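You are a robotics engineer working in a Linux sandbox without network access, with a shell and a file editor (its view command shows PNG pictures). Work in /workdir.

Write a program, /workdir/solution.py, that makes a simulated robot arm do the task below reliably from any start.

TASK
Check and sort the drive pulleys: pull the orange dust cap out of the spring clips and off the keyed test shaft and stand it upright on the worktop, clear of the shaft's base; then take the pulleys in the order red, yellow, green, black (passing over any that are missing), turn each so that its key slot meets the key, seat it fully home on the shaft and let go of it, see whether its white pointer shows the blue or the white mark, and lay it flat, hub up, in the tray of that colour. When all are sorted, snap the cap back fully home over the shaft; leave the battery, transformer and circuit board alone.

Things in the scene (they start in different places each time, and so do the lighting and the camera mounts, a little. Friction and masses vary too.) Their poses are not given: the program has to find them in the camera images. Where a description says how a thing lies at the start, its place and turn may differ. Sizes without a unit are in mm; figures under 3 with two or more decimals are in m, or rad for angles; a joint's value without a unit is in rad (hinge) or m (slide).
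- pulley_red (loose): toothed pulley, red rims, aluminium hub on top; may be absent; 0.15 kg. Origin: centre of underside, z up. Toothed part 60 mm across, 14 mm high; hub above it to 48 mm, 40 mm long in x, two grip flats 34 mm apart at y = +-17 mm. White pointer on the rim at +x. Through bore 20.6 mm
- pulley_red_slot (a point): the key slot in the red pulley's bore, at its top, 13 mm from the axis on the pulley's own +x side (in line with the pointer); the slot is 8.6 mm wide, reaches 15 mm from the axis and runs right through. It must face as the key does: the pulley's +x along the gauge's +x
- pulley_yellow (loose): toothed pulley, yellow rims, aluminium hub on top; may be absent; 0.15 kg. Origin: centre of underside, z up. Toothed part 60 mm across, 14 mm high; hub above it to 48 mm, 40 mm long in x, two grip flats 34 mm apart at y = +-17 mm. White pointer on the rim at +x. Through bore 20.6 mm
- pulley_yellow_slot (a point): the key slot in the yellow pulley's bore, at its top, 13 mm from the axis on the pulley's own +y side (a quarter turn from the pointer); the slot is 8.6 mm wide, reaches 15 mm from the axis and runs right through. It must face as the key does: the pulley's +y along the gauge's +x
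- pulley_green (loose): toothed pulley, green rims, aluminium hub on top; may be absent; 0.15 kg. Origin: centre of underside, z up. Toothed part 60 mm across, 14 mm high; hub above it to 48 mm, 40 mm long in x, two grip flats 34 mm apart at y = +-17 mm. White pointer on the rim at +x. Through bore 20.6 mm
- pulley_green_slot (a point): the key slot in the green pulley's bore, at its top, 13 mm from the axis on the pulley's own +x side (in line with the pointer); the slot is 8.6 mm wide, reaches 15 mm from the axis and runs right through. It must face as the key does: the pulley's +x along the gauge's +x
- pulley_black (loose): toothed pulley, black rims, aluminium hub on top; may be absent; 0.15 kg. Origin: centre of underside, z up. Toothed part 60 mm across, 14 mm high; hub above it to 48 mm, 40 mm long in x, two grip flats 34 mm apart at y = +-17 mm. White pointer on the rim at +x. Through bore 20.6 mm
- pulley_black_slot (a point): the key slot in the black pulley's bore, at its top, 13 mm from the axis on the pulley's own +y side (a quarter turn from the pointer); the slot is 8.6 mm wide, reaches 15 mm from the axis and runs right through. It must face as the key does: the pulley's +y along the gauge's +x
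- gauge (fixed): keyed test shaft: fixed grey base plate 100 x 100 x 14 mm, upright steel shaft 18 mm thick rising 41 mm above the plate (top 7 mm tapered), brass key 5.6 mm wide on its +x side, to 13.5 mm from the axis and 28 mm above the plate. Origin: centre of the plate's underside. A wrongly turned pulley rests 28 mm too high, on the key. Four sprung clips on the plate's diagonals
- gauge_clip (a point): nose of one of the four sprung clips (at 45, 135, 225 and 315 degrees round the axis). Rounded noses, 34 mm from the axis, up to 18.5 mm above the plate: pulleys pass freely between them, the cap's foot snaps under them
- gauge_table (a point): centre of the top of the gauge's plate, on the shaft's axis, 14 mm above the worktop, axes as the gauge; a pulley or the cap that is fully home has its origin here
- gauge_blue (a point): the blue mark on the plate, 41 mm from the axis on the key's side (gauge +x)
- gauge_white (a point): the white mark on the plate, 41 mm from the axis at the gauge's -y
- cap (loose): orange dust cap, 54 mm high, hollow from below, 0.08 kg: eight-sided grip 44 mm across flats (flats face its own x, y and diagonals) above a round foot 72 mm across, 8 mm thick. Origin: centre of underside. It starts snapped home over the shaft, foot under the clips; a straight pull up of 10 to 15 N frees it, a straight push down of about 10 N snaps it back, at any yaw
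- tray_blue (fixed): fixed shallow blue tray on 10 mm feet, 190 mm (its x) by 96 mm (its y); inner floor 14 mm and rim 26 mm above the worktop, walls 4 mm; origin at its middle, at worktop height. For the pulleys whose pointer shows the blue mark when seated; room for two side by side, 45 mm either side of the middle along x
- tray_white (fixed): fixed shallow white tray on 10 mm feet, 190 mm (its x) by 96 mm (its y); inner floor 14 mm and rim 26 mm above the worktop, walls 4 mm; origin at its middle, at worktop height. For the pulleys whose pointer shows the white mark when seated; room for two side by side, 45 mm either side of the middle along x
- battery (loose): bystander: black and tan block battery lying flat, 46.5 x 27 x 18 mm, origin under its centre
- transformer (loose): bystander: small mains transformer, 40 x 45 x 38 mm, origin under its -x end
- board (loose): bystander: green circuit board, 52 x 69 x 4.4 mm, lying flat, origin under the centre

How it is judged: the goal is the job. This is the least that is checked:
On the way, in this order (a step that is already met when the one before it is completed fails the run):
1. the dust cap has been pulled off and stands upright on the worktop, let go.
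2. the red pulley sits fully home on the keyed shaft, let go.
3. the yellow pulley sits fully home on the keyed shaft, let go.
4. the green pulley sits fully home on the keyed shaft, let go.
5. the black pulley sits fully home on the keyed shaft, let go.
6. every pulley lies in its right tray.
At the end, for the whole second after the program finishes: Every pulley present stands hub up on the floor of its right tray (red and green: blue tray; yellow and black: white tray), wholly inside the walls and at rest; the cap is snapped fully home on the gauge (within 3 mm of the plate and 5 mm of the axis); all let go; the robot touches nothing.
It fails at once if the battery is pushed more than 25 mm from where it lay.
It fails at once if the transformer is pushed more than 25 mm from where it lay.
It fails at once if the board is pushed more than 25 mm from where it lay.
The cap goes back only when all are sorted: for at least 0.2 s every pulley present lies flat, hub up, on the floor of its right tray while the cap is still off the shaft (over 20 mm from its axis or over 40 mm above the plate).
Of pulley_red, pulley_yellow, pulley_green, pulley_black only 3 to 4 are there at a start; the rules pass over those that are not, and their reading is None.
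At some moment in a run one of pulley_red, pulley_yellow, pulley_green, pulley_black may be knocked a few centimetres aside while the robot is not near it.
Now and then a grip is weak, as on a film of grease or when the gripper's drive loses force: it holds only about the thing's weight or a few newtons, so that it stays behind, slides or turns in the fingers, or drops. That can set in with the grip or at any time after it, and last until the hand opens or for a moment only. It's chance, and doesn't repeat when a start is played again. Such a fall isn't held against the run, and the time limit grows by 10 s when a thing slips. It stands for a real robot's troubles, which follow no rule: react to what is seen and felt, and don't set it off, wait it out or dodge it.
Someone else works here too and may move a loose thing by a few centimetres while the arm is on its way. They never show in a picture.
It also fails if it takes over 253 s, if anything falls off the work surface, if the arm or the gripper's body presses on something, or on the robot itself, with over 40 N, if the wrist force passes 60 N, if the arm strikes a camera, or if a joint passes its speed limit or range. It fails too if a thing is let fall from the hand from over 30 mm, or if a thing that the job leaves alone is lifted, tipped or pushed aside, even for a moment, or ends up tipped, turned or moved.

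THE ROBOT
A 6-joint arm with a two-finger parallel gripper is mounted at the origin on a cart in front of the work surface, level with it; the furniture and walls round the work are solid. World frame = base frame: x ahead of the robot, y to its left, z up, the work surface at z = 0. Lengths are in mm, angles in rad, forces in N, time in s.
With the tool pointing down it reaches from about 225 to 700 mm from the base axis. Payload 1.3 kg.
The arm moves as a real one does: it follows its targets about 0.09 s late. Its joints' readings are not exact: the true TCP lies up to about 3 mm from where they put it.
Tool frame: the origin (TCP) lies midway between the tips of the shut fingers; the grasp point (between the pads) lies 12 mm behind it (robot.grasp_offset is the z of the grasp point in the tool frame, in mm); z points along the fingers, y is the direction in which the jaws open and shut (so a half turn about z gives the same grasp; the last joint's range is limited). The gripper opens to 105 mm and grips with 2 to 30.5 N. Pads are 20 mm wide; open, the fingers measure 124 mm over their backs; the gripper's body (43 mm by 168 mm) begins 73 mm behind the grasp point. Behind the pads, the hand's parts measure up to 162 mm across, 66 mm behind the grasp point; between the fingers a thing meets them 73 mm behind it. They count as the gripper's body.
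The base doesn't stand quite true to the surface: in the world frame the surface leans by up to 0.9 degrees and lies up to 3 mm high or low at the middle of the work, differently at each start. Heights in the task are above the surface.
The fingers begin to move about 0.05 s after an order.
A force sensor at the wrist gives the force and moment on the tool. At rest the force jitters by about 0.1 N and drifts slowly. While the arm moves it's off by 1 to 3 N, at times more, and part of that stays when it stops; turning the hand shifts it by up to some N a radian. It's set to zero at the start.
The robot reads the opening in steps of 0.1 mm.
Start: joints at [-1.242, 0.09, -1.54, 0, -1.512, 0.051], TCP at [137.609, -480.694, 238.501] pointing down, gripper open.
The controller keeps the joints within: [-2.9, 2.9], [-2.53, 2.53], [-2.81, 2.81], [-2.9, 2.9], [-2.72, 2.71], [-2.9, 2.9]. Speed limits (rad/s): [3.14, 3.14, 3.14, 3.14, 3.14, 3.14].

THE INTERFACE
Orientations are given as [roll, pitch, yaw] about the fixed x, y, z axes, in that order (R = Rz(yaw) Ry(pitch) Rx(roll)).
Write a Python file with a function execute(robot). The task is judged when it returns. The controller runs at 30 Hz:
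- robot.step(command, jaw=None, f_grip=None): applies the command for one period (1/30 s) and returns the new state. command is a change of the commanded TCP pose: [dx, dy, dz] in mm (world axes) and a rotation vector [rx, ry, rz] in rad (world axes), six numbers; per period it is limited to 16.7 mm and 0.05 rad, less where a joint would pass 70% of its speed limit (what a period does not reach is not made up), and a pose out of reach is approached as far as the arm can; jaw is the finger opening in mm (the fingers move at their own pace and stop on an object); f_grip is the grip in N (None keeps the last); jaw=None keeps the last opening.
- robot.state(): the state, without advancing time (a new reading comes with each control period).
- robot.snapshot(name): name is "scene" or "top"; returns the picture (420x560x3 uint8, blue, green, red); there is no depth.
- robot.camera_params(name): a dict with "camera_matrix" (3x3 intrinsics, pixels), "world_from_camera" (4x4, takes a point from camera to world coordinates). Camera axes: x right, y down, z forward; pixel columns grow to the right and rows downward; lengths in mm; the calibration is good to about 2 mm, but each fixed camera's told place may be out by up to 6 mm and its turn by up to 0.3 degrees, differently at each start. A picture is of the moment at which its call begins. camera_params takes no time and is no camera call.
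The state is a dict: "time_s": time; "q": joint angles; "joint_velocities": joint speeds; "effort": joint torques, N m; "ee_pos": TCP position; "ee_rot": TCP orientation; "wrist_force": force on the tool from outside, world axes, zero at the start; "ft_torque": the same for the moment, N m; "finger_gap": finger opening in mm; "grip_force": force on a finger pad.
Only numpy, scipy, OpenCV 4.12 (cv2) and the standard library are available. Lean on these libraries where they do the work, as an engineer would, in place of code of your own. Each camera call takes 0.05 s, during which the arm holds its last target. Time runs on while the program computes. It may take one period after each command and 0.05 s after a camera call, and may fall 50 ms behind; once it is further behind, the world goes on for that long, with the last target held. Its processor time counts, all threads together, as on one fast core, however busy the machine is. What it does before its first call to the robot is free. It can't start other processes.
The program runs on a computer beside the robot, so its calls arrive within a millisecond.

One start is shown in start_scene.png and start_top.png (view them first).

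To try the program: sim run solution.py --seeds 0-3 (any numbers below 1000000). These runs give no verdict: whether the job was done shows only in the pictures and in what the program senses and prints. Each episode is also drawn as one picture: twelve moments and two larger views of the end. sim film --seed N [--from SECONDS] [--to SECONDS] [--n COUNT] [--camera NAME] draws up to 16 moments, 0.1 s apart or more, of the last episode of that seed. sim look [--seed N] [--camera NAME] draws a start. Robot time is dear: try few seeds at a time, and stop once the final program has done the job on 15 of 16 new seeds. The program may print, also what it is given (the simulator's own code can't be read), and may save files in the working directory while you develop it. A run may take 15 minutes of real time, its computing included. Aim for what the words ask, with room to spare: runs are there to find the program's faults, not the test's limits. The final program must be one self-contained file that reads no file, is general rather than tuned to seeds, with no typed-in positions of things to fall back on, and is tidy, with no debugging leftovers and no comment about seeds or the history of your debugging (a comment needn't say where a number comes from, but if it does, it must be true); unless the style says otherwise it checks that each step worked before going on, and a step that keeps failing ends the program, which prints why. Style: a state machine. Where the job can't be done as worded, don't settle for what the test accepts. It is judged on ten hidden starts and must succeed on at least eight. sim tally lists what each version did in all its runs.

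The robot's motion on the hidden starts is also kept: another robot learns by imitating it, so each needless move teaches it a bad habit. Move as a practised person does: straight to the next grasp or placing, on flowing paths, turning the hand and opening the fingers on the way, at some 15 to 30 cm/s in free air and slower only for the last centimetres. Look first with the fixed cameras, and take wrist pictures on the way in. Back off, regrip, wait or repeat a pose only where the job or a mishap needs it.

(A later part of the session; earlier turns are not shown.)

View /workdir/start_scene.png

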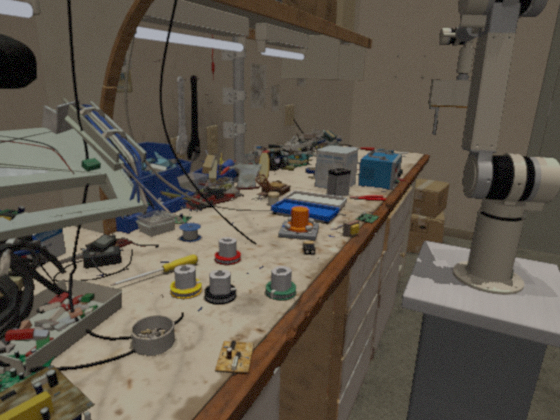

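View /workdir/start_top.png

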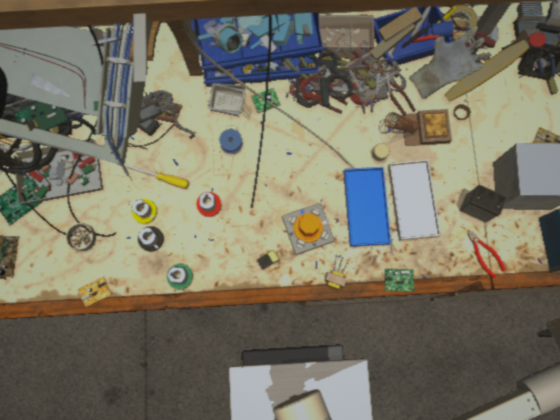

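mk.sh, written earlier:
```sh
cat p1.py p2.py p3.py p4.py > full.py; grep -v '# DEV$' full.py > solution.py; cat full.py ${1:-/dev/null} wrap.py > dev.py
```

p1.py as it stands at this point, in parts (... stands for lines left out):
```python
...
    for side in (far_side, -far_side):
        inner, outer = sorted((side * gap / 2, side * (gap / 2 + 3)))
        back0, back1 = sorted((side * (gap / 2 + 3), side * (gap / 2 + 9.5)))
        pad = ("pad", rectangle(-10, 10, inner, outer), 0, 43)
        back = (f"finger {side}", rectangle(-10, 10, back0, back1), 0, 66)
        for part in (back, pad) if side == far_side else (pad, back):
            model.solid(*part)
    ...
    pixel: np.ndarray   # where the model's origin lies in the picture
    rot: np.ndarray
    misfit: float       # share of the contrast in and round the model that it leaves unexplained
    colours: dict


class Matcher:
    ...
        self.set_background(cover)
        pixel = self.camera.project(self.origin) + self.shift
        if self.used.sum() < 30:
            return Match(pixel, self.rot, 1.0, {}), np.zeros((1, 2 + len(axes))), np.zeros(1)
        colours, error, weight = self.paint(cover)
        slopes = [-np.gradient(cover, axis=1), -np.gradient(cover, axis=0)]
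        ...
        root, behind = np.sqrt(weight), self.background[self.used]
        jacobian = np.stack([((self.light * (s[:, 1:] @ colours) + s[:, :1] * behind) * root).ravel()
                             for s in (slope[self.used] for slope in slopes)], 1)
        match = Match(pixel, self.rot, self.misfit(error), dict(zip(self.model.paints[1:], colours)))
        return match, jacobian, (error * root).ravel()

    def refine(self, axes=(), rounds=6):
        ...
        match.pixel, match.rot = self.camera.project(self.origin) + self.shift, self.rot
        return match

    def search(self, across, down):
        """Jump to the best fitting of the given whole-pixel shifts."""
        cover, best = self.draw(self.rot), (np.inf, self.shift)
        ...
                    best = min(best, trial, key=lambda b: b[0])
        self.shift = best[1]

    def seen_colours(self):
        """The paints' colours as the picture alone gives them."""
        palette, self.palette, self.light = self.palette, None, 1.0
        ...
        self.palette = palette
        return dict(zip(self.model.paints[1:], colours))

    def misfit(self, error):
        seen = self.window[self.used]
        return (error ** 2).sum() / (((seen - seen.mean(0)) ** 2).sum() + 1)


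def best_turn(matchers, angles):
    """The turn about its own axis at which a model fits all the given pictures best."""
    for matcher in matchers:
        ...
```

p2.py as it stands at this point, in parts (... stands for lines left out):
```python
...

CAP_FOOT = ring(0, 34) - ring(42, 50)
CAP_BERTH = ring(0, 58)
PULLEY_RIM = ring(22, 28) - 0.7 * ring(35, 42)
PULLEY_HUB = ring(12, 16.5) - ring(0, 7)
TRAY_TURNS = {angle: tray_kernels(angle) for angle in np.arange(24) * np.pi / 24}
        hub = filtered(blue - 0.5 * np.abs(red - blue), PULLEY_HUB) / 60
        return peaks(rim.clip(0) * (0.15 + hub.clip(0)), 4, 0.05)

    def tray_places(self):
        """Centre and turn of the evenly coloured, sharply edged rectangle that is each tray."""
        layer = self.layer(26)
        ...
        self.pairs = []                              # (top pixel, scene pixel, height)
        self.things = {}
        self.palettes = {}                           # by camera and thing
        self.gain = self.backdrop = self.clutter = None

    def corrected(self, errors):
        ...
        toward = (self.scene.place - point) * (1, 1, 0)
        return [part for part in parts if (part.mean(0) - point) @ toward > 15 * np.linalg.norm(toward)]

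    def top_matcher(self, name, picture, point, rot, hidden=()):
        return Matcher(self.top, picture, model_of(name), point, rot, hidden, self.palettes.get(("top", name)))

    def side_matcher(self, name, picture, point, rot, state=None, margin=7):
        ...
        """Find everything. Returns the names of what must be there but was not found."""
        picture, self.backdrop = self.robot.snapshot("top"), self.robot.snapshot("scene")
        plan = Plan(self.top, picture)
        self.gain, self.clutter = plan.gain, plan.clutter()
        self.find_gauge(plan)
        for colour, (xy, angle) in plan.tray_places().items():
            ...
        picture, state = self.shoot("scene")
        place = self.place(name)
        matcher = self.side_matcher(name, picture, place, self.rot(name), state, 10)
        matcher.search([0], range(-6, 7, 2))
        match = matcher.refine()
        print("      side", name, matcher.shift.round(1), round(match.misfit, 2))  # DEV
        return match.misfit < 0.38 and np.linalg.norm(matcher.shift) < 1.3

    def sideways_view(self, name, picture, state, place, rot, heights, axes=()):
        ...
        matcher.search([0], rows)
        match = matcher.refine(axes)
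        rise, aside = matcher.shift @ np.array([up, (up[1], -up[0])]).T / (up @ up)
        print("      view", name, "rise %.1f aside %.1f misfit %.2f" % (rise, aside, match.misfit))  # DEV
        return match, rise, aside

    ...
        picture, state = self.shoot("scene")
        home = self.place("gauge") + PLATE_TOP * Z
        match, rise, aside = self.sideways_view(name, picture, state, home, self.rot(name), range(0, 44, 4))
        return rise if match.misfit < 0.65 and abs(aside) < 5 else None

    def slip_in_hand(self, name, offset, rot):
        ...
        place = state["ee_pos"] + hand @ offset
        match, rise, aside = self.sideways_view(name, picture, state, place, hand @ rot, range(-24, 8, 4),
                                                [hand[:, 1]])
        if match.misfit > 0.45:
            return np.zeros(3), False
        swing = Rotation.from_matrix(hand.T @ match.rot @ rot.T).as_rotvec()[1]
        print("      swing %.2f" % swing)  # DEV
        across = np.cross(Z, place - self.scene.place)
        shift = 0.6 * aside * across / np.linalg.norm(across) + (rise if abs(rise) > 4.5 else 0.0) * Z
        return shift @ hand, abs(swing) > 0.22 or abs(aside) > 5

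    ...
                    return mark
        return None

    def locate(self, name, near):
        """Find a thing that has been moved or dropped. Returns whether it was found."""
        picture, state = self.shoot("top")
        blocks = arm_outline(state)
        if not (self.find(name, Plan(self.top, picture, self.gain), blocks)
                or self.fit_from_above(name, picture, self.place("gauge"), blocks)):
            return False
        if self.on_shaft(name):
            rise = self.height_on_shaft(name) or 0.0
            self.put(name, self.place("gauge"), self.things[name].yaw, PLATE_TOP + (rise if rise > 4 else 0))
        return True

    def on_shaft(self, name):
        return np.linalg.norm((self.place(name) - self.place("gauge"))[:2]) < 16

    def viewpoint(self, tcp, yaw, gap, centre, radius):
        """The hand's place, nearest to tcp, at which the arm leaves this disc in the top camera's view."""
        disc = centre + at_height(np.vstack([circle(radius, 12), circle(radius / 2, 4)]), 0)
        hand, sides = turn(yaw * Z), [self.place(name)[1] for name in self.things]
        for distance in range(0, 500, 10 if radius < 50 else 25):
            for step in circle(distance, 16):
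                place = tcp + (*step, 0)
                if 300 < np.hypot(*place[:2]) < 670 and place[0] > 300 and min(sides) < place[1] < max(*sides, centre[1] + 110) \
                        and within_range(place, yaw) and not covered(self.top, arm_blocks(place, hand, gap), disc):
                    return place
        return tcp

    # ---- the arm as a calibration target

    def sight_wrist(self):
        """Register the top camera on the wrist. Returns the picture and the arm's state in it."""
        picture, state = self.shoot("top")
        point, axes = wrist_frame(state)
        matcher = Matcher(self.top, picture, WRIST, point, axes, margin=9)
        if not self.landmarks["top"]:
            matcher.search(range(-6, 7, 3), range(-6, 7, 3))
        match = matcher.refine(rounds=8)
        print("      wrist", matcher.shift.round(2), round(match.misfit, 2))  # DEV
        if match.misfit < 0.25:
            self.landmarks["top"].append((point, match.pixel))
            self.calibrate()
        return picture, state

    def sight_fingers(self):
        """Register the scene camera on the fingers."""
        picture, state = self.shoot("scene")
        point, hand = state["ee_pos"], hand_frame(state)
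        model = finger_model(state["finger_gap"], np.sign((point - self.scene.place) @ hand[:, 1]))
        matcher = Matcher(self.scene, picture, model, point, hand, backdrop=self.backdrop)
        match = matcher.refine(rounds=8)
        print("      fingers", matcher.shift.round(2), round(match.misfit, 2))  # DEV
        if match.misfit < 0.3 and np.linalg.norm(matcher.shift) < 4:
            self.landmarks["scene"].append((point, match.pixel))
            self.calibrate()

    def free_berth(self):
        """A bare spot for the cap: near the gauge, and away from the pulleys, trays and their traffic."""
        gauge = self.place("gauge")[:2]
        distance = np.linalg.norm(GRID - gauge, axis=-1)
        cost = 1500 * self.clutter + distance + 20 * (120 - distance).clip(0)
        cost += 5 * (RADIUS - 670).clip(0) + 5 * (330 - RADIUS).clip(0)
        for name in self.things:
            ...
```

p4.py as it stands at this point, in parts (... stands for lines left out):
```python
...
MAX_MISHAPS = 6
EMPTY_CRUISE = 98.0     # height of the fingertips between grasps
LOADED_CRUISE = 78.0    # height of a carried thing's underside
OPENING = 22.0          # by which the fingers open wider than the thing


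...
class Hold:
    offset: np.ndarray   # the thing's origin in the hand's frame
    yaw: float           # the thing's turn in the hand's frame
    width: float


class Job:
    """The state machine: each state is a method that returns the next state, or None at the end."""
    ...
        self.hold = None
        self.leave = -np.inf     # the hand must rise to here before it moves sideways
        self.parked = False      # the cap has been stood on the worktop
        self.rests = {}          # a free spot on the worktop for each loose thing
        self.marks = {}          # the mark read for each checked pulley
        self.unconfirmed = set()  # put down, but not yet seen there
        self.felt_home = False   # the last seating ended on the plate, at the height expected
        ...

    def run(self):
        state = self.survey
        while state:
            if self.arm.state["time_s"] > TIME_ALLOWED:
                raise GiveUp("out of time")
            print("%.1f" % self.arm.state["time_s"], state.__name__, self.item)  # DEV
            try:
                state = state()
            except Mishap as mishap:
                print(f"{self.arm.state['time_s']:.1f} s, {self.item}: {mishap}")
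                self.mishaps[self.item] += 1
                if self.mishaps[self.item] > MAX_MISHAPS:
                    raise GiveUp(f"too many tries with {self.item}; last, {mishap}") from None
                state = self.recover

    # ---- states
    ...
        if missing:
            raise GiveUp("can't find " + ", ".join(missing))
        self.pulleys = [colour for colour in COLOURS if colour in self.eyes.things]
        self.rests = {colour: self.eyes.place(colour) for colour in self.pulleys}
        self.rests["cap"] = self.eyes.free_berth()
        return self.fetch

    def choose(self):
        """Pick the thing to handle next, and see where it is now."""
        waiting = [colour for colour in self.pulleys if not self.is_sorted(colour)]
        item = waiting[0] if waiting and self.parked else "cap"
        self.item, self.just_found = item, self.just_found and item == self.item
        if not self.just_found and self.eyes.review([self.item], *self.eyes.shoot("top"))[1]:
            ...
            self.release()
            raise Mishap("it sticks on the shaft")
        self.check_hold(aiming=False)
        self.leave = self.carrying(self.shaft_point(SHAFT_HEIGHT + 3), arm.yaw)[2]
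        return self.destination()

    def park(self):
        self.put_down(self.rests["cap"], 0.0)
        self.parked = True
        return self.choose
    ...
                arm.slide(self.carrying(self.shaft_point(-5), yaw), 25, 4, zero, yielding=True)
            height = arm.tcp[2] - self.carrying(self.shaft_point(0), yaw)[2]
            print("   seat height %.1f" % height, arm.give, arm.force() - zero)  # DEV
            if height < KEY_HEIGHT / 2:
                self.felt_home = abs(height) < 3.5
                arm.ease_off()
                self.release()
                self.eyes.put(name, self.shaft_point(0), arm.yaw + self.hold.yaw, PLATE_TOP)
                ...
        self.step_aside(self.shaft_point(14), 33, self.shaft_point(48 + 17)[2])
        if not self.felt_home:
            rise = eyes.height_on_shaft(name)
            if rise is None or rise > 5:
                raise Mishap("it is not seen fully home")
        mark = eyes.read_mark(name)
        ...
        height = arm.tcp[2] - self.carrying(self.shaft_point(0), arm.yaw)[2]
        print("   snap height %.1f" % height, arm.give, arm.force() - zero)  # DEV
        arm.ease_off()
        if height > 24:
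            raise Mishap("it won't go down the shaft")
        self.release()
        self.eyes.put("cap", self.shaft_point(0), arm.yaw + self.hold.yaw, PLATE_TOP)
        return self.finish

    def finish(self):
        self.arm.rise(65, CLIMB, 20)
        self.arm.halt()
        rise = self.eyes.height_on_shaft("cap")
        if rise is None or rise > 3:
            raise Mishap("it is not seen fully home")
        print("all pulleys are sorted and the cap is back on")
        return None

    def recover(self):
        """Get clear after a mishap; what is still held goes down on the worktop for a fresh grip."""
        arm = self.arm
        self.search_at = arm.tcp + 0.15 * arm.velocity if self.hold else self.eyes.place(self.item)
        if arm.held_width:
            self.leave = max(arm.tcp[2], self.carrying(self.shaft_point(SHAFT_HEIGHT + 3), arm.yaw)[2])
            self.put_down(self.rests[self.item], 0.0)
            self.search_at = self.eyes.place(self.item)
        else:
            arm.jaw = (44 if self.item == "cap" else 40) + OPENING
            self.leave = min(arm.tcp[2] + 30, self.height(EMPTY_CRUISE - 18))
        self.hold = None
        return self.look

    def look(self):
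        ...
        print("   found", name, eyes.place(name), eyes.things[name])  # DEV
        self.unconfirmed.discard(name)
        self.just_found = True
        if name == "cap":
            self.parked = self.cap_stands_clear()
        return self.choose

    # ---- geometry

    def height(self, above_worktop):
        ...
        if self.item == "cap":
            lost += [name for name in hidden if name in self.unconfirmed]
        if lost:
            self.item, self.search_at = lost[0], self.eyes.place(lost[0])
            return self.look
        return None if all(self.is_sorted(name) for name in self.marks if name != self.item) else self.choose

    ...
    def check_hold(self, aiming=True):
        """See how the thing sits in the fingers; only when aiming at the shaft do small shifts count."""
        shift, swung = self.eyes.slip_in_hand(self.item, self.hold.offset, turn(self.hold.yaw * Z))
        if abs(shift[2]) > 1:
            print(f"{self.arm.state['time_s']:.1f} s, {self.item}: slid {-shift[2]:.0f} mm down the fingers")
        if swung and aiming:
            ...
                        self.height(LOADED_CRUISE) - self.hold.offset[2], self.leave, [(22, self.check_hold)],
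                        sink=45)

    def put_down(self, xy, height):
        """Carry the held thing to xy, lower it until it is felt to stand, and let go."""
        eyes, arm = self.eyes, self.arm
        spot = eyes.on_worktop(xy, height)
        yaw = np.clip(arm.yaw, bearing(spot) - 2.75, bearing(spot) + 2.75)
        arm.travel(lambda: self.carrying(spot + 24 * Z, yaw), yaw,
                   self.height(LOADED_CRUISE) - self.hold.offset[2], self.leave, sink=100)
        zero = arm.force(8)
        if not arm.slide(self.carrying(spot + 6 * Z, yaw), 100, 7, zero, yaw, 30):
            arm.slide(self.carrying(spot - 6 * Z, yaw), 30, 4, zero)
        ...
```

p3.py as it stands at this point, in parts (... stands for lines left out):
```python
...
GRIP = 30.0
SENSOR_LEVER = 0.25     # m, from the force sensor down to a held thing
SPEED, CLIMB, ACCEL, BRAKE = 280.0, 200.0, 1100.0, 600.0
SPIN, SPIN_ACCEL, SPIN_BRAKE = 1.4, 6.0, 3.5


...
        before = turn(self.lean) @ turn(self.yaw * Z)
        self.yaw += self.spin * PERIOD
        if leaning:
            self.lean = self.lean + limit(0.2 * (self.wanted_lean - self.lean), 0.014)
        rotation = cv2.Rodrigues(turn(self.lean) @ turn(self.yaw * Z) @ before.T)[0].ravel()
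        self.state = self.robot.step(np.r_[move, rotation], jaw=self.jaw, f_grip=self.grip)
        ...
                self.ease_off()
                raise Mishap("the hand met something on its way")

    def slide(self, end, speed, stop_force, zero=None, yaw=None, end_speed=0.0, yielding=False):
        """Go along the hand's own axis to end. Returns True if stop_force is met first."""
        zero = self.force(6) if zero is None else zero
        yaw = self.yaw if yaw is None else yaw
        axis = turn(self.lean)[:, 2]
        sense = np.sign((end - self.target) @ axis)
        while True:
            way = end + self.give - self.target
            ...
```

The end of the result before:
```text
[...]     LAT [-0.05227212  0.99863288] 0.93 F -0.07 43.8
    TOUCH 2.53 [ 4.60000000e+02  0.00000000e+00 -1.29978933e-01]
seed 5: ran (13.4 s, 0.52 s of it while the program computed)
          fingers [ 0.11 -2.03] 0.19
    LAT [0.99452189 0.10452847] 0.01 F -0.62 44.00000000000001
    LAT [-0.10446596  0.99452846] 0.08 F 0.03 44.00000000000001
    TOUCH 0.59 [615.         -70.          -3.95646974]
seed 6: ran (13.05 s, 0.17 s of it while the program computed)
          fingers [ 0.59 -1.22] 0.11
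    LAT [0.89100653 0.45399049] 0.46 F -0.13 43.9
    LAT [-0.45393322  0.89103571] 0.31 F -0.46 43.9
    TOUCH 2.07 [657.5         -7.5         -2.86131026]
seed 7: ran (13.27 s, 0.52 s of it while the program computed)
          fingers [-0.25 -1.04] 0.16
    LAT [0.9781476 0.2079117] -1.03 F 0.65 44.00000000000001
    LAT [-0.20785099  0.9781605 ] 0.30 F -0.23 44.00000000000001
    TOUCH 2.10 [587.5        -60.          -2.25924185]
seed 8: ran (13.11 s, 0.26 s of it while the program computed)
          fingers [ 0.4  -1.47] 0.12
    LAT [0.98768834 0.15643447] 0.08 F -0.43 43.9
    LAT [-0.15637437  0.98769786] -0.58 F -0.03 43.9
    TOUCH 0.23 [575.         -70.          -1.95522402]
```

```bash
cd /workdir; cat > ed.py <<'E'
def rep(s,a,b):
    assert a in s,a
    return s.replace(a,b)
def between(s,a,b,new):
    i=s.index(a);j=s.index(b,i);return s[:i]+new+s[j:]
E
python3 - <<'E'
from ed import *
s=open('p1.py').read()
s=rep(s,"inner, outer), 0, 43)","inner, outer), 1, 44.5)");s=rep(s,"back0, back1), 0, 66)","back0, back1), 1, 66)")
s=rep(s,"    colours: dict\n","    mismatch: float     # how unlike the model, hue above all, the picture is inside its outline\n    colours: dict\n")
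s=rep(s,"Match(pixel, self.rot, 1.0, {})","Match(pixel, self.rot, 1.0, 2.0, {})")
s=rep(s,'''        match = Match(pixel, self.rot, self.misfit(error), dict(zip(self.model.paints[1:], colours)))
''','''        seen = self.window[self.used]
        misfit = (error ** 2).sum() / (((seen - seen.mean(0)) ** 2).sum() + 1)
        match = Match(pixel, self.rot, misfit, self.mismatch(cover, error),
                      dict(zip(self.model.paints[1:], colours)))
''')
s=between(s,"    def search(self","    def seen_colours",'''    def mismatch(self, cover, error):
        inside = (1 - cover[self.used][:, 0]) ** 2
        return np.log1p((error.mean(1) ** 2 + 6 * error.var(1)) / 18 ** 2) @ inside / inside.sum()

    def search(self, across, down):
        """Jump to the best fitting of the given whole-pixel shifts, and return its mismatch."""
        cover, start, best = self.draw(self.rot), self.shift, 2.0
        for dx in across:
            for dy in down:
                moved = np.roll(cover, (dy, dx), (0, 1))
                self.set_background(moved)
                if (1 - moved[self.used][:, 0]).sum() > 30:
                    mismatch = self.mismatch(moved, self.paint(moved)[1])
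                    if mismatch < best:
                        best, self.shift = mismatch, start + (dx, dy)
        return best

''')
s=between(s,"    def misfit(self","def best_turn","\n")
s+='''def fit_together(matchers, rounds):
    """Gauss-Newton on a model's whole pose in several pictures. Returns place, turn and matches."""
    place, rot = matchers[0].origin, matchers[0].rot
    for _ in range(rounds):
        normal, gradient, matches = np.diag([20.0] * 3 + [2e4] * 3), np.zeros(6), []
        for matcher in matchers:
            matcher.origin, matcher.rot, matcher.shift = place, rot, np.zeros(2)
            match, slopes, error = matcher.linearise((X, Y, Z))
            moves = matcher.camera.project(place + np.eye(3)) - matcher.camera.project(place)
            slopes = np.c_[slopes[:, :2] @ moves.T, slopes[:, 2:]]
            normal, gradient, matches = normal + slopes.T @ slopes, gradient + slopes.T @ error, matches + [match]
        step = 1.3 * np.linalg.solve(normal, gradient)
        place, rot = place + limit(step[:3], 4.0), turn(limit(step[3:], 0.15)) @ rot
    return place, rot, matches


'''
open('p1.py','w').write(s)

s=open('p2.py').read()
s=rep(s,"PULLEY_RIM =","BLOB = ring(0, 32)\nPULLEY_RIM =")
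s=rep(s,'''    def tray_places(self):''','''    def newcomers(self, colour, before, near):
        """Patches of this colour, round about near, that an earlier plan does not have."""
        changed = np.abs(self.layer(20) - before.layer(20)) @ np.ones(3) > 60
        patch = is_colour(self.layer(20), colour) & changed & (np.linalg.norm(GRID - near[:2], axis=-1) < 200)
        return [GRID[patch & (np.linalg.norm(GRID - xy, axis=-1) < 45)].mean(0)
                for xy in peaks(filtered(patch, BLOB), 3, 0.05)]

    def tray_places(self):''')
s=rep(s,"self.gain = self.backdrop = self.clutter = None","self.gain = self.backdrop = self.first_plan = None")
s=rep(s,"self.gain, self.clutter = plan.gain, plan.clutter()","self.gain, self.first_plan = plan.gain, plan")
s=rep(s,"1500 * self.clutter","1500 * self.first_plan.clutter()")
s=rep(s,"def top_matcher(self, name, picture, point, rot, hidden=()):\n        return Matcher(self.top, picture, model_of(name), point, rot, hidden, self.palettes.get((\"top\", name)))",
"def top_matcher(self, name, picture, point, rot, hidden=(), margin=7):\n        palette = self.palettes.get((\"top\", name))\n        return Matcher(self.top, picture, model_of(name), point, rot, hidden, palette, margin=margin)")
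s=rep(s,"matcher.search([0], range(-6, 7, 2))","matcher.search((-4, 0, 4), range(-6, 7, 2))")
s=rep(s,"round(match.misfit, 2))  # DEV\n        return match.misfit < 0.38 and","round(match.mismatch, 2))  # DEV\n        return match.mismatch < 0.95 and")
s=rep(s,"(rise, aside, match.misfit)","(rise, aside, match.mismatch)")
s=rep(s,"match.misfit < 0.65 and abs(aside) < 5","match.mismatch < 1.1 and abs(aside) < 6")
s=rep(s,"        if match.misfit > 0.45:\n            return np.zeros(3)","        if match.mismatch > 1.1:\n            return np.zeros(3)")
s=rep(s,"0.6 * aside","0.7 * aside")
s=rep(s,'''        if match.misfit < 0.25:
            self.landmarks["top"]''','''        if match.misfit < 0.35:
            self.landmarks["top"]''')
s=rep(s,"if match.misfit < 0.3 and np.linalg.norm(matcher.shift) < 4","if match.misfit < 0.4 and np.linalg.norm(matcher.shift) < 4")
s=between(s,"    def locate(self","    def on_shaft",'''    def locate(self, name, near):
        """Find a thing that has been moved or dropped, however it lies. Returns whether it was found."""
        (above, state), (side, _) = self.shoot("top"), self.shoot("scene")
        blocks, plan, before = arm_outline(state), Plan(self.top, above, self.gain), self.things[name]

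        def fit(place, rot, rounds):
            """The whole pose from both pictures, starting at the best height on the top camera's ray."""
            ray = (self.top.place - place) / (self.top.place - place)[2]
            sides = [self.side_matcher(name, side, place + h * ray, rot, state, 10) for h in range(-4, 46, 4)]
            best = min(sides, key=lambda matcher: matcher.search([0], [0]))
            matchers = [self.top_matcher(name, above, best.origin, rot, blocks, 10), best]
            place, rot, matches = fit_together(matchers, rounds)
            print("      pose", place, rot[:, 2], [round(m.mismatch, 2) for m in matches], round(matches[0].misfit, 2))  # DEV
            return matches[0].mismatch + 0.5 * matches[1].mismatch, place, rot, matches[0].misfit

        if self.find(name, plan, blocks) or self.fit_from_above(name, above, self.place("gauge"), blocks):
            poses = [fit(self.place(name), self.rot(name), 8)]
            height = poses[0][1][2] - self.level(self.plane, poses[0][1])
            if poses[0][2][2, 2] > np.cos(0.12) and abs(height - self.things[name].height) < 6:
                return True
        else:
            guesses = [guess for xy in plan.newcomers("orange" if name == "cap" else name, self.first_plan, near)
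                       for guess in self.guess_poses(name, above, xy, blocks)]
            poses = [fit(place, rot, 12) for _, place, rot in sorted(guesses, key=lambda guess: guess[0])[:4]]
        self.things[name] = before
        if not poses:
            return False
        _, place, rot, misfit = min(poses, key=lambda pose: pose[0])
        if misfit > 0.3:
            return False
        tilt = Rotation.align_vectors([rot[:, 2]], [turn(self.lean())[:, 2]])[0].as_rotvec()
        self.things[name] = Thing(self.top.project(place), place[2] - self.level(self.plane, place),
                                  yaw_of(turn(self.lean() + tilt).T @ rot),
                                  tuple(tilt) if np.linalg.norm(tilt) > 0.08 else Thing.tilt)
        return True

    def guess_poses(self, name, picture, xy, hidden):
        """Ways in which a thing whose colour is seen at xy might lean or lie, with their misfits."""
        centre = self.on_worktop(xy, 20)
        pixel, floor = self.top.project(centre), centre[2] - 20 + self.support(centre)
        for tilt in (0.35, 0.8, 1.87):
            for direction in np.arange(12) * np.pi / 6:
                rot = turn(tilt * heading(direction))
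                middle = (22 if name == "cap" else 8) * rot[:, 2]
                lowest = (model_of(name).points @ rot[2]).min()
                place = self.top.at_height(pixel, np.asarray(floor - lowest + middle[2])) - middle
                matcher = self.top_matcher(name, picture, place, rot, hidden, 10)
                match = matcher.refine(rounds=4)
                if match.misfit < 0.6:
                    angles = np.arange(1) if name == "cap" else np.arange(8) * np.pi / 4
                    yield (match.misfit, self.top.at_height(match.pixel, place[2]),
                           rot @ turn(best_turn([matcher], angles) * Z))

''')
s=rep(s,"< 16\n","< 16 and not self.is_toppled(name)\n\n    def is_toppled(self, name):\n        return np.linalg.norm(self.things[name].tilt) > 1.0\n")
s=rep(s,'''        return np.linalg.norm((self.place(name) - self.place("gauge"))[:2]) < 16 and''','''        return np.linalg.norm((self.place(name) - self.place("gauge"))[:2]) < 12 and''')
open('p2.py','w').write(s)

s=open('p4.py').read()
s=rep(s,"    width: float\n","    width: float\n    slid: float = 0.0    # how far it has been seen to slide down since\n")
s=rep(s,"        self.rests = {} ","        self.capped = False      # the cap is back on the gauge\n        self.rests = {} ")
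s=between(s,"        item = waiting[0]","    def fetch",'''        if self.capped and not waiting:
            return self.finish
        item = waiting[0] if waiting and (self.parked or self.capped) else "cap"
        self.item, self.just_found = item, self.just_found and item == self.item
        if not self.just_found and self.eyes.review([item], *self.eyes.shoot("top"))[1]:
            raise Mishap("it is no longer where it was")
        return self.fetch

''')
s=rep(s,"self.carrying(self.shaft_point(SHAFT_HEIGHT + 3), arm.yaw)[2]","self.carrying(self.shaft_point(SHAFT_HEIGHT + 3), arm.yaw)[2] + self.hold.slid")
s=rep(s,'''            if height < KEY_HEIGHT / 2:
                self.felt_home = abs(height) < 3.5
''','''            self.felt_home, height = height < 4, height - self.hold.slid
            if height < KEY_HEIGHT / 2:
''')
s=rep(s,"rise is None or rise > 5","rise is None or rise > 8")
s=rep(s,"        if height > 24:","        if height - self.hold.slid > 24:")
s=between(s,"        return self.finish\n\n    def finish","    def recover",'''        arm.rise(65, CLIMB, 20)
        arm.halt()
        self.hold, self.leave = None, -np.inf
        rise = self.eyes.height_on_shaft("cap")
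        if rise is None or rise > 6:
            raise Mishap("it is not seen fully home")
        self.capped = True
        return self.finish

    def finish(self):
        """With the hand clear, see that every pulley still lies in its tray."""
        self.arm.travel(lambda: np.r_[self.arm.target[:2], self.height(EMPTY_CRUISE)], self.arm.yaw,
                        self.height(EMPTY_CRUISE))
        self.arm.halt()
        hidden, lost = self.eyes.review(self.pulleys, *self.eyes.shoot("top"))
        detour = self.detour(lost + [name for name in hidden if name in self.unconfirmed], self.pulleys)
        if not detour:
            print("all pulleys are sorted and the cap is back on")
        return detour

''')
s=between(s,"        if name == \"cap\":\n            self.parked = self","    # ---- geometry",'''        if eyes.is_toppled(name):
            return self.stand_up
        home = eyes.on_shaft(name) and eyes.things[name].height < PLATE_TOP + 6
        if name == "cap":
            self.parked, self.capped = self.cap_stands_clear(), home and self.destination() == self.snap
        elif home and name not in self.marks:
            self.felt_home = True
            return self.read
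        return self.choose

    def stand_up(self):
        """Take a toppled thing by its upper part, tip it most of the way up and let it settle."""
        eyes, arm, name = self.eyes, self.arm, self.item
        axis = eyes.rot(name)[:, 2]
        if axis[2] < -0.7:
            raise GiveUp(f"{name} lies upside down")
        facing = np.arctan2(axis[1], axis[0])
        point, hinge = self.above(name, 37), heading(facing + np.pi / 2)
        yaw = bearing(point) + wrap(facing - bearing(point), np.pi)
        back = turn(TIPPING * hinge)[:, 2]
        arm.jaw, arm.wanted_lean = 70, TIPPING * hinge
        arm.travel(lambda: point + 45 * back, yaw, self.height(EMPTY_CRUISE + 20), self.leave, sink=50)
        if arm.slide(point - 6 * back, 70, 8, yaw=yaw):
            arm.ease_off()
        arm.close()
        if arm.gap < 28:
            raise Mishap("the fingers missed it")
        width = arm.held_width = arm.gap
        # On the way the hand turns to tip it sideways to the arm, where the wrist has room to swing.
        spot = eyes.on_worktop(eyes.free_spot(name, point))
        swing = wrap(bearing(spot) + np.pi / 2 - facing, np.pi)
        arm.wanted_lean = -TIPPING * turn(swing * Z) @ hinge
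        arm.travel(lambda: spot + 65 * Z, yaw + swing, self.height(EMPTY_CRUISE + 30), arm.tcp[2] + 40, sink=40)
        arm.slide(spot + 20 * Z, 40, 3, axis=Z)
        arm.ease_off()
        arm.open(width + 26)
        arm.wait(0.3)
        arm.rise(50, 120, 15)
        eyes.put(name, spot, 0.0, 0.0)
        self.search_at, self.leave = spot, self.height(EMPTY_CRUISE - 18)
        self.mishaps[name] += 1
        return self.look

''')
s=rep(s,"OPENING = 22.0 ","TIPPING = 0.65          # lean of the hand, either way, when it stands a toppled thing up\nOPENING = 22.0 ")
s=between(s,'''        if lost:
            self.item, self.search''',"    def grasp",'''        return self.detour(lost, [name for name in self.marks if name != self.item])

    def detour(self, lost, laid):
        """The state that sees to a lost thing or a laid pulley that is out of place, if there is one."""
        if lost:
            self.item, self.search_at = lost[0], self.eyes.place(lost[0])
            self.mishaps[self.item] += 1
            return self.look
        return None if all(self.is_sorted(name) for name in laid) else self.choose

''')
s=between(s,'''        if abs(shift[2]) > 1:''',"    def put_down",'''        self.hold.slid = max(-shift[2], 0.0)
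        if self.hold.slid > 1:
            print(f"{self.arm.state['time_s']:.1f} s, {self.item}: slid {self.hold.slid:.0f} mm down the fingers")
        if aiming:
            if swung:
                raise Mishap("it has swung in the fingers")
            self.hold.offset = self.hold.offset + shift * (1, 1, 0)

    def carry(self, point, yaw, sink, looks=()):
        """Bring the held thing's underside to this point, clear of whatever stands on the way."""
        self.arm.travel(lambda: self.carrying(point + self.hold.slid * Z, yaw), yaw,
                        self.height(LOADED_CRUISE + self.hold.slid) - self.hold.offset[2], self.leave, looks, sink)

    def carry_over_shaft(self, yaw):
        self.carry(self.shaft_point(SHAFT_HEIGHT + 6), yaw, 45, [(22, self.check_hold)])

''')
s=between(s,"        arm.travel(lambda: self.carrying(spot + 24","        zero = arm.force(8)","        self.carry(spot + 24 * Z, yaw, 100)\n")
s=rep(s,'''self.rests["cap"] = self.eyes.free_berth()''','''self.rests["cap"] = self.eyes.free_spot("cap", self.eyes.place("gauge"))''')
s=rep(s,'''            self.put_down(self.rests[self.item], 0.0)
''','''            self.put_down(self.eyes.free_spot(self.item, arm.tcp), 0.0)
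''')
s=rep(s,'''        self.rests = {colour: self.eyes.place(colour) for colour in self.pulleys}
        self.rests["cap"] = self.eyes.free_spot("cap", self.eyes.place("gauge"))
''','')
s=between(s,"        self.rests = {} ","        self.marks = {}","")
s=rep(s,'self.put_down(self.rests["cap"], 0.0)','self.put_down(self.eyes.free_spot("cap", self.eyes.place("gauge")), 0.0)')
s=rep(s,'''        if arm.held_width:
''','''        if arm.held_width and self.hold:
''')
s=rep(s,'''            arm.jaw = (44''','''            arm.held_width, arm.jaw = None, (44''')
s=rep(s,"arm.tcp + 0.15 * arm.velocity if self.hold else","arm.tcp + 0.15 * arm.velocity if arm.jaw == 0 else")
s=rep(s,'''        while state:
''','''        while state:
            if self.mishaps[self.item] > MAX_MISHAPS:
                raise GiveUp(f"too many tries with {self.item}")
''')
s=rep(s,'''                if self.mishaps[self.item] > MAX_MISHAPS:
                    raise GiveUp(f"too many tries with {self.item}; last, {mishap}") from None
''','')
open('p4.py','w').write(s)

s=open('p3.py').read()
s=rep(s,'''end_speed=0.0, yielding=False):
        """Go along the hand's own axis to end.''','''end_speed=0.0, yielding=False, axis=None):
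        """Go to end along an axis, by default the hand's.''')
s=rep(s,"        axis = turn(self.lean)[:, 2]\n","        axis = turn(self.lean)[:, 2] if axis is None else axis\n")
s=rep(s,"limit(0.2 * (self.wanted_lean - self.lean), 0.014)","limit(0.2 * (self.wanted_lean - self.lean), 0.018)")
s=rep(s,"SPIN, SPIN_ACCEL, SPIN_BRAKE = 1.4,","SPIN, SPIN_ACCEL, SPIN_BRAKE = 1.4,")
s=rep(s,'''            self.lean = self.lean + limit(0.2 * (self.wanted_lean - self.lean), 0.018)''','''            spare = 0.048 - abs(self.spin) * PERIOD
            self.lean = self.lean + limit(0.2 * (self.wanted_lean - self.lean), np.clip(spare, 0.002, 0.02))''')
open('p3.py','w').write(s)

s=open('p2.py').read()
s=s[:s.index("    def free_berth")]+'''    def free_spot(self, name, near):
        """The bare spot for this thing that is nearest, yet clear of all else and of the view of the gauge."""
        cost = 1500 * self.clutter + np.linalg.norm(GRID - near[:2], axis=-1)
        cost += 5 * (RADIUS - 660).clip(0) + 5 * (330 - RADIUS).clip(0)
        for other in self.things.keys() - {name}:
            local = np.abs((GRID - self.place(other)[:2]) @ self.rot(other)[:2, :2])
            half = (95, 48) if other.endswith("tray") else (50, 50) if other == "gauge" else (0, 0)
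            cost += 8 * ((68 if any(half) else 120) - np.hypot(*(local - half).clip(0).T).T).clip(0)
        from_gauge, toward = GRID - self.place("gauge")[:2], (self.scene.place - self.place("gauge"))[:2]
        across = np.abs(from_gauge @ (toward[1], -toward[0])) / np.linalg.norm(toward)
        cost += (75 - across).clip(0) * (from_gauge @ toward > 0)
        return GRID[np.unravel_index(cost.argmin(), cost.shape)]


'''
s=rep(s,"self.gain = self.backdrop = self.first_plan = None","self.gain = self.backdrop = self.first_plan = self.clutter = None")
s=rep(s,"self.gain, self.first_plan = plan.gain, plan","self.gain, self.first_plan, self.clutter = plan.gain, plan, plan.clutter()")
open('p2.py','w').write(s)
E
cat > inj.py <<'E'
# test harness: lets go of the held thing part-way through chosen carries
PLAN = {('red', 'seat'): 130, ('yellow', 'seat'): 28, ('yellow', 'lay'): 48, ('green', 'lay'): 60, ('black', 'seat'): 60, ('red','lay'): 95}
_carry = Job.carry
def carry(self, point, yaw, sink, looks=()):
    key = (self.item, 'lay' if self.item in self.marks else 'seat')
    if key in PLAN:
        def drop():
            self.arm.jaw = 50; print('   INJECT', key); held, self.arm.held_width = self.arm.held_width, None
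            for _ in range(7): self.arm.step(self.arm.velocity * .9, self.arm.spin)
            self.arm.jaw = 0; raise Mishap('dropped on purpose')
        looks = [(PLAN.pop(key), drop)]
    _carry(self, point, yaw, sink, looks)
Job.carry = carry
E
sh mk.sh inj.py; sim run dev.py --seeds 7-8 > o.txt; cat > f.sh <<'E'
grep -v -E 'still.*True|swing|   wrist|gap 3[34]|gap 4[34]| (choose|fetch|draw_off|read|lay|park|survey|recover) |   fit .*True|drawn' o.txt
E
sh f.sh
```

```text
seed 7: ran (63.26 s, 7.21 s of it while the program computed)
  peaks (forces smoothed over 0.04 s; joint_speed as a share of its limit): {'wrist_N': 12.56, 'joint_speed': 0.7}; upsets: ['pulley_yellow knocked at 33.1 s']
  printed:
          fingers [-1.85 -1.59] 0.2
          view cap rise -1.5 aside 0.2 misfit 0.37
       down -0.1
          side red [0.3 0.1] 0.52
    8.8 seat red
       INJECT ('red', 'seat')
    9.7 s, red: dropped on purpose
    9.7 look red
          pose [472.59  87.55  -2.31] [ 0.01 -0.02  1.  ] [np.float64(0.41), np.float64(0.47)] 0.05
       found red [473.28  87.23  -1.73] Thing(pixel=array([250.62, 213.92]), height=0.0, yaw=np.float64(0.506021598811963), tilt=(0.0, 0.0, 0.0))
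    12.7 seat red
          view red rise -0.0 aside -0.2 misfit 0.95
       seat height -0.1 [0. 0. 0.] [-0.59  0.48  4.93]
    red pulley shows the blue mark
          view red rise 0.0 aside -1.7 misfit 0.88
       INJECT ('red', 'lay')
    19.4 s, red: dropped on purpose
    19.4 look red
          pose [ 455.79 -245.56   18.4 ] [ 0.04 -0.    1.  ] [np.float64(0.53), np.float64(0.36)] 0.07
       found red [ 455.79 -245.56   18.41] Thing(pixel=array([390.29, 217.7 ]), height=np.float64(23.658600470537582), yaw=np.float64(-0.11106355555142132), tilt=(0.0, 0.0, 0.0))
       down -1.4
          side yellow [0. 0.] 0.33
    27.7 seat yellow
       INJECT ('yellow', 'seat')
    30.0 s, yellow: dropped on purpose
    30.0 look yellow
          pose [594.55 -27.27  34.1 ] [ 0.9   0.32 -0.3 ] [np.float64(1.22), np.float64(0.97)] 0.15
          pose [593.61 -24.49  23.3 ] [ 0.42  0.8  -0.43] [np.float64(1.3), np.float64(1.41)] 0.16
          pose [591.84 -30.64  34.24] [ 0.88 -0.05 -0.48] [np.float64(1.42), np.float64(1.31)] 0.2
          pose [595.92 -33.35  30.36] [ 0.94 -0.28 -0.21] [np.float64(1.17), np.float64(1.41)] 0.16
       found yellow [594.55 -27.27  34.09] Thing(pixel=array([297.73, 160.73]), height=np.float64(36.37517952970971), yaw=np.float64(-0.8482219689515859), tilt=(np.float64(-0.6281560766633144), np.float64(1.7714946792675639), np.float64(0.015356570017511291)))
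    30.8 stand_up yellow
    35.4 s, yellow: the fingers missed it
    35.4 look yellow
          fit yellow [320.   0.] 0.48 False
          pose [584.41 -30.89  26.12] [ 0.49 -0.77 -0.41] [np.float64(1.28), np.float64(1.78)] 0.16
          pose [582.1  -27.62  31.09] [ 0.86 -0.04 -0.51] [np.float64(1.44), np.float64(1.35)] 0.21
          pose [585.95 -30.74  26.55] [ 0.85 -0.47 -0.25] [np.float64(1.19), np.float64(1.63)] 0.16
          pose [585.85 -30.82  26.24] [ 0.78 -0.55 -0.28] [np.float64(1.19), np.float64(1.71)] 0.15
       found yellow [585.95 -30.74  26.55] Thing(pixel=array([299.11, 165.02]), height=np.float64(28.904496801720246), yaw=np.float64(2.452158318824067), tilt=(np.float64(0.8850530696755959), np.float64(1.5956915608054014), np.float64(0.020707705618119583)))
    36.9 stand_up yellow
    41.3 s, yellow: the fingers missed it
    41.3 look yellow
          pose [576.39 -27.98  32.18] [ 0.79  0.43 -0.44] [np.float64(1.32), np.float64(1.2)] 0.17
          pose [574.16 -25.85  34.8 ] [ 0.56  0.69 -0.45] [np.float64(1.32), np.float64(1.27)] 0.17
          pose [580.22 -32.86  27.17] [ 0.96 -0.2  -0.22] [np.float64(1.15), np.float64(1.38)] 0.16
          pose [580.34 -33.29  26.53] [ 0.91 -0.34 -0.22] [np.float64(1.16), np.float64(1.47)] 0.16
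       found yellow [580.22 -32.86  27.17] Thing(pixel=array([300.06, 167.25]), height=np.float64(29.575288347910185), yaw=np.float64(-2.727440764405244), tilt=(np.float64(0.3651294454007659), np.float64(1.7585212861038644), np.float64(0.019929108156760498)))
    42.8 stand_up yellow
    46.7 s, yellow: the fingers missed it
    46.7 look yellow
          pose [573.95 -36.1   25.18] [ 0.89 -0.4  -0.24] [np.float64(1.13), np.float64(1.61)] 0.14
          pose [569.64 -32.81  32.22] [ 0.91 -0.1  -0.41] [np.float64(1.3), np.float64(1.43)] 0.21
          pose [571.17 -29.93  29.38] [ 0.81  0.41 -0.41] [np.float64(1.3), np.float64(1.15)] 0.2
          pose [566.98 -28.95  34.04] [ 0.46  0.67 -0.58] [np.float64(1.42), np.float64(1.23)] 0.26
       found yellow [571.17 -29.93  29.38] Thing(pixel=array([298.97, 170.68]), height=np.float64(31.801023013488887), yaw=np.float64(-1.6610354032697623), tilt=(np.float64(-0.9021766296205532), np.float64(1.786918484107003), np.float64(0.014217712238485728)))
    48.2 stand_up yellow
    52.3 s, yellow: the fingers missed it
    52.3 look yellow
          pose [559.67 -29.54  33.15] [ 0.91 -0.07 -0.4 ] [np.float64(1.3), np.float64(1.37)] 0.23
          pose [564.21 -31.49  25.96] [ 0.92 -0.29 -0.25] [np.float64(1.12), np.float64(1.54)] 0.16
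          pose [558.87 -25.12  31.  ] [ 0.58  0.63 -0.51] [np.float64(1.37), np.float64(1.16)] 0.22
          pose [560.35 -26.67  31.4 ] [ 0.8   0.44 -0.41] [np.float64(1.31), np.float64(1.08)] 0.2
       found yellow [560.35 -26.67  31.4 ] Thing(pixel=array([297.74, 174.88]), height=np.float64(33.83713675482154), yaw=np.float64(1.5017428652549563), tilt=(np.float64(-0.9626125806709588), np.float64(1.7618981546363648), np.float64(0.01367239456178474)))
    53.8 stand_up yellow
    57.2 s, yellow: the fingers missed it
    57.2 look yellow
          pose [559.71 -28.58  30.57] [ 0.86  0.03 -0.5 ] [np.float64(1.41), np.float64(1.37)] 0.22
          pose [564.91 -30.47  25.4 ] [ 0.92 -0.3  -0.24] [np.float64(1.09), np.float64(1.59)] 0.15
          pose [558.28 -23.78  32.35] [ 0.52  0.66 -0.54] [np.float64(1.38), np.float64(1.19)] 0.22
          pose [560.61 -25.06  31.41] [ 0.81  0.42 -0.41] [np.float64(1.31), np.float64(1.08)] 0.2
       found yellow [560.61 -25.06  31.41] Thing(pixel=array([297.07, 174.78]), height=np.float64(33.8303446712311), yaw=np.float64(2.804154309578365), tilt=(np.float64(-0.9251107748512643), np.float64(1.7794219731054526), np.float64(0.014031454877596786)))
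    58.7 stand_up yellow
    62.0 s, yellow: the fingers missed it
    stopped: too many tries with yellow
    log 225_39_1340
seed 8: ran (76.92 s, 7.73 s of it while the program computed)
  peaks (forces smoothed over 0.04 s; joint_speed as a share of its limit): {'wrist_N': 13.02, 'joint_speed': 0.69}; upsets: ['pulley_red was moved 16 mm at 7.6 s', 'pulley_black knocked at 17.7 s']
  printed:
          fingers [ 0.39 -1.09] 0.12
          view cap rise -2.2 aside -0.5 misfit 0.43
       down -0.7
          side red [-7.8  2. ] 0.41
    8.2 s, red: it is no longer where it was
    8.2 look red
          pose [371.35 319.4   -1.91] [0.01 0.   1.  ] [np.float64(0.72), np.float64(0.44)] 0.06
       found red [371.71 319.48  -1.82] Thing(pixel=array([166.93, 273.33]), height=0.0, yaw=np.float64(-2.9580618062759196), tilt=(0.0, 0.0, 0.0))
    10.7 seat red
       INJECT ('red', 'seat')
    12.7 s, red: dropped on purpose
    12.7 look red
          pose [430.51 144.    -1.7 ] [0.02 0.01 1.  ] [np.float64(0.65), np.float64(0.17)] 0.06
       found red [431.04 144.25  -1.76] Thing(pixel=array([237.07, 241.86]), height=0.0, yaw=np.float64(-0.957603065900061), tilt=(0.0, 0.0, 0.0))
    16.9 seat red
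          view red rise 1.3 aside 0.1 misfit 0.63
       seat height -0.5 [0. 0. 0.] [-0.76  0.47  6.68]
    red pulley shows the blue mark
          view red rise 1.0 aside 1.2 misfit 0.61
       INJECT ('red', 'lay')
    23.4 s, red: dropped on purpose
    23.4 look red
          pose [ 455.94 -103.57   28.95] [ 0.01  0.97 -0.25] [np.float64(0.8), np.float64(0.83)] 0.14
          pose [ 456.01 -103.52   29.41] [ 0.01  0.97 -0.25] [np.float64(0.82), np.float64(0.79)] 0.15
          pose [ 456.01 -103.52   29.35] [ 0.01  0.97 -0.25] [np.float64(0.82), np.float64(0.78)] 0.15
          pose [474.37 -85.21  32.14] [-0.98 -0.08 -0.2 ] [np.float64(1.5), np.float64(1.25)] 0.35
       found red [ 456.01 -103.52   29.35] Thing(pixel=array([338.25, 219.71]), height=np.float64(30.520641623589352), yaw=np.float64(-0.7368399063607989), tilt=(np.float64(-1.820425476135163), np.float64(0.02048830205079561), np.float64(0.0020985389181088798)))
    24.5 stand_up red
    34.5 look red
          pose [375.98 -85.68  -1.12] [ 0.02 -0.01  1.  ] [np.float64(0.69), np.float64(0.17)] 0.07
       found red [376.49 -86.06  -1.12] Thing(pixel=array([333.7, 254.9]), height=0.0, yaw=np.float64(-1.3802604793576565), tilt=(0.0, 0.0, 0.0))
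       down -0.7
          side yellow [0.1 0.4] 0.5
    42.5 seat yellow
       INJECT ('yellow', 'seat')
    44.5 s, yellow: dropped on purpose
    44.5 look yellow
          pose [555.42 -55.69  94.2 ] [ 0.87  0.42 -0.26] [np.float64(1.73), np.float64(0.6)] 0.19
          pose [573.24 -66.58  33.59] [ 0.94 -0.3  -0.17] [np.float64(1.64), np.float64(1.37)] 0.19
          pose [560.71 -57.93  84.36] [ 0.99  0.   -0.16] [np.float64(1.62), np.float64(0.7)] 0.2
          pose [567.91 -62.51  41.23] [ 0.9  -0.13 -0.43] [np.float64(1.96), np.float64(1.24)] 0.26
       found yellow [560.71 -57.93  84.36] Thing(pixel=array([315.86, 173.28]), height=np.float64(85.78977648395438), yaw=np.float64(2.3300988089002947), tilt=(np.float64(-0.0035757304955999786), np.float64(1.7261624445232855), np.float64(-0.004476172933026015)))
    45.3 stand_up yellow
    50.2 s, yellow: the fingers missed it
    50.2 look yellow
          pose [573.66 -66.82  31.27] [ 0.91 -0.38 -0.18] [np.float64(1.66), np.float64(1.62)] 0.18
          pose [578.59 -59.58  18.14] [ 0.82  0.53 -0.21] [np.float64(1.67), np.float64(1.03)] 0.22
          pose [573.22 -64.    35.48] [ 0.98 -0.07 -0.2 ] [np.float64(1.66), np.float64(1.42)] 0.21
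          pose [569.15 -62.95  36.4 ] [ 0.88 -0.1  -0.47] [np.float64(2.0), np.float64(1.48)] 0.27
       found yellow [578.59 -59.58  18.14] Thing(pixel=array([314.15, 173.46]), height=np.float64(19.587745422599692), yaw=np.float64(0.04130297278930305), tilt=(np.float64(-0.9571173271893297), np.float64(1.497652722043518), np.float64(-0.0027334398898237484)))
    51.6 stand_up yellow
    55.2 s, yellow: the fingers missed it
    55.2 look yellow
          pose [577.02 -60.3   20.42] [ 0.81  0.52 -0.26] [np.float64(1.68), np.float64(1.11)] 0.2
          pose [569.59 -64.03  33.51] [ 0.81 -0.35 -0.47] [np.float64(2.01), np.float64(1.72)] 0.26
          pose [573.46 -63.33  35.84] [ 0.98 -0.02 -0.2 ] [np.float64(1.64), np.float64(1.39)] 0.2
          pose [569.11 -63.06  36.3 ] [ 0.87 -0.11 -0.47] [np.float64(2.01), np.float64(1.49)] 0.28
       found yellow [577.02 -60.3   20.42] Thing(pixel=array([314.57, 173.79]), height=np.float64(21.862176944972674), yaw=np.float64(-1.1540186763181421), tilt=(np.float64(-0.9836206892151407), np.float64(1.5508811660169166), np.float64(-0.0028396484891255337)))
    56.7 stand_up yellow
    60.3 s, yellow: the fingers missed it
    60.3 look yellow
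          pose [573.82 -66.92  31.12] [ 0.91 -0.37 -0.18] [np.float64(1.65), np.float64(1.61)] 0.18
          pose [575.71 -60.26  25.52] [ 0.82  0.5  -0.27] [np.float64(1.7), np.float64(1.05)] 0.21
          pose [573.47 -63.38  35.7 ] [ 0.98 -0.01 -0.2 ] [np.float64(1.65), np.float64(1.38)] 0.2
          pose [569.09 -63.04  36.43] [ 0.87 -0.12 -0.47] [np.float64(2.01), np.float64(1.5)] 0.28
       found yellow [575.71 -60.26  25.52] Thing(pixel=array([314.72, 173.75]), height=np.float64(26.96263953525351), yaw=np.float64(2.836908006514569), tilt=(np.float64(-0.9646665699512733), np.float64(1.5731444434259503), np.float64(-0.0029202871860567444)))
    61.7 stand_up yellow
    65.3 s, yellow: the fingers missed it
    65.3 look yellow
          pose [577.3  -60.4   21.38] [ 0.82  0.52 -0.25] [np.float64(1.68), np.float64(1.08)] 0.2
          pose [573.73 -66.85  31.13] [ 0.91 -0.37 -0.18] [np.float64(1.65), np.float64(1.62)] 0.18
          pose [573.42 -63.48  35.52] [ 0.98 -0.02 -0.2 ] [np.float64(1.64), np.float64(1.38)] 0.2
          pose [569.15 -63.1   36.18] [ 0.88 -0.12 -0.47] [np.float64(2.01), np.float64(1.5)] 0.27
       found yellow [577.3  -60.4   21.38] Thing(pixel=array([314.61, 173.58]), height=np.float64(22.817166196791693), yaw=np.float64(-1.2206126072644652), tilt=(np.float64(-0.9801572700933), np.float64(1.5407038123976369), np.float64(-0.002817407372109741)))
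    66.7 stand_up yellow
    70.3 s, yellow: the fingers missed it
    70.3 look yellow
          pose [576.89 -60.37  21.09] [ 0.81  0.52 -0.26] [np.float64(1.68), np.float64(1.11)] 0.2
          pose [573.8  -67.05  30.99] [ 0.91 -0.36 -0.18] [np.float64(1.66), np.float64(1.6)] 0.18
          pose [573.46 -63.43  35.68] [ 0.98 -0.01 -0.2 ] [np.float64(1.65), np.float64(1.4)] 0.2
          pose [569.26 -63.08  35.69] [ 0.87 -0.1  -0.48] [np.float64(2.02), np.float64(1.5)] 0.28
       found yellow [576.89 -60.37  21.09] Thing(pixel=array([314.61, 173.77]), height=np.float64(22.525718635929767), yaw=np.float64(-1.276250050538824), tilt=(np.float64(-0.9954003503598715), np.float64(1.5406459792805547), np.float64(-0.00279887994588881)))
    71.8 stand_up yellow
    75.6 s, yellow: the fingers missed it
    stopped: too many tries with yellow
    log 216_53_1363
2 run
```

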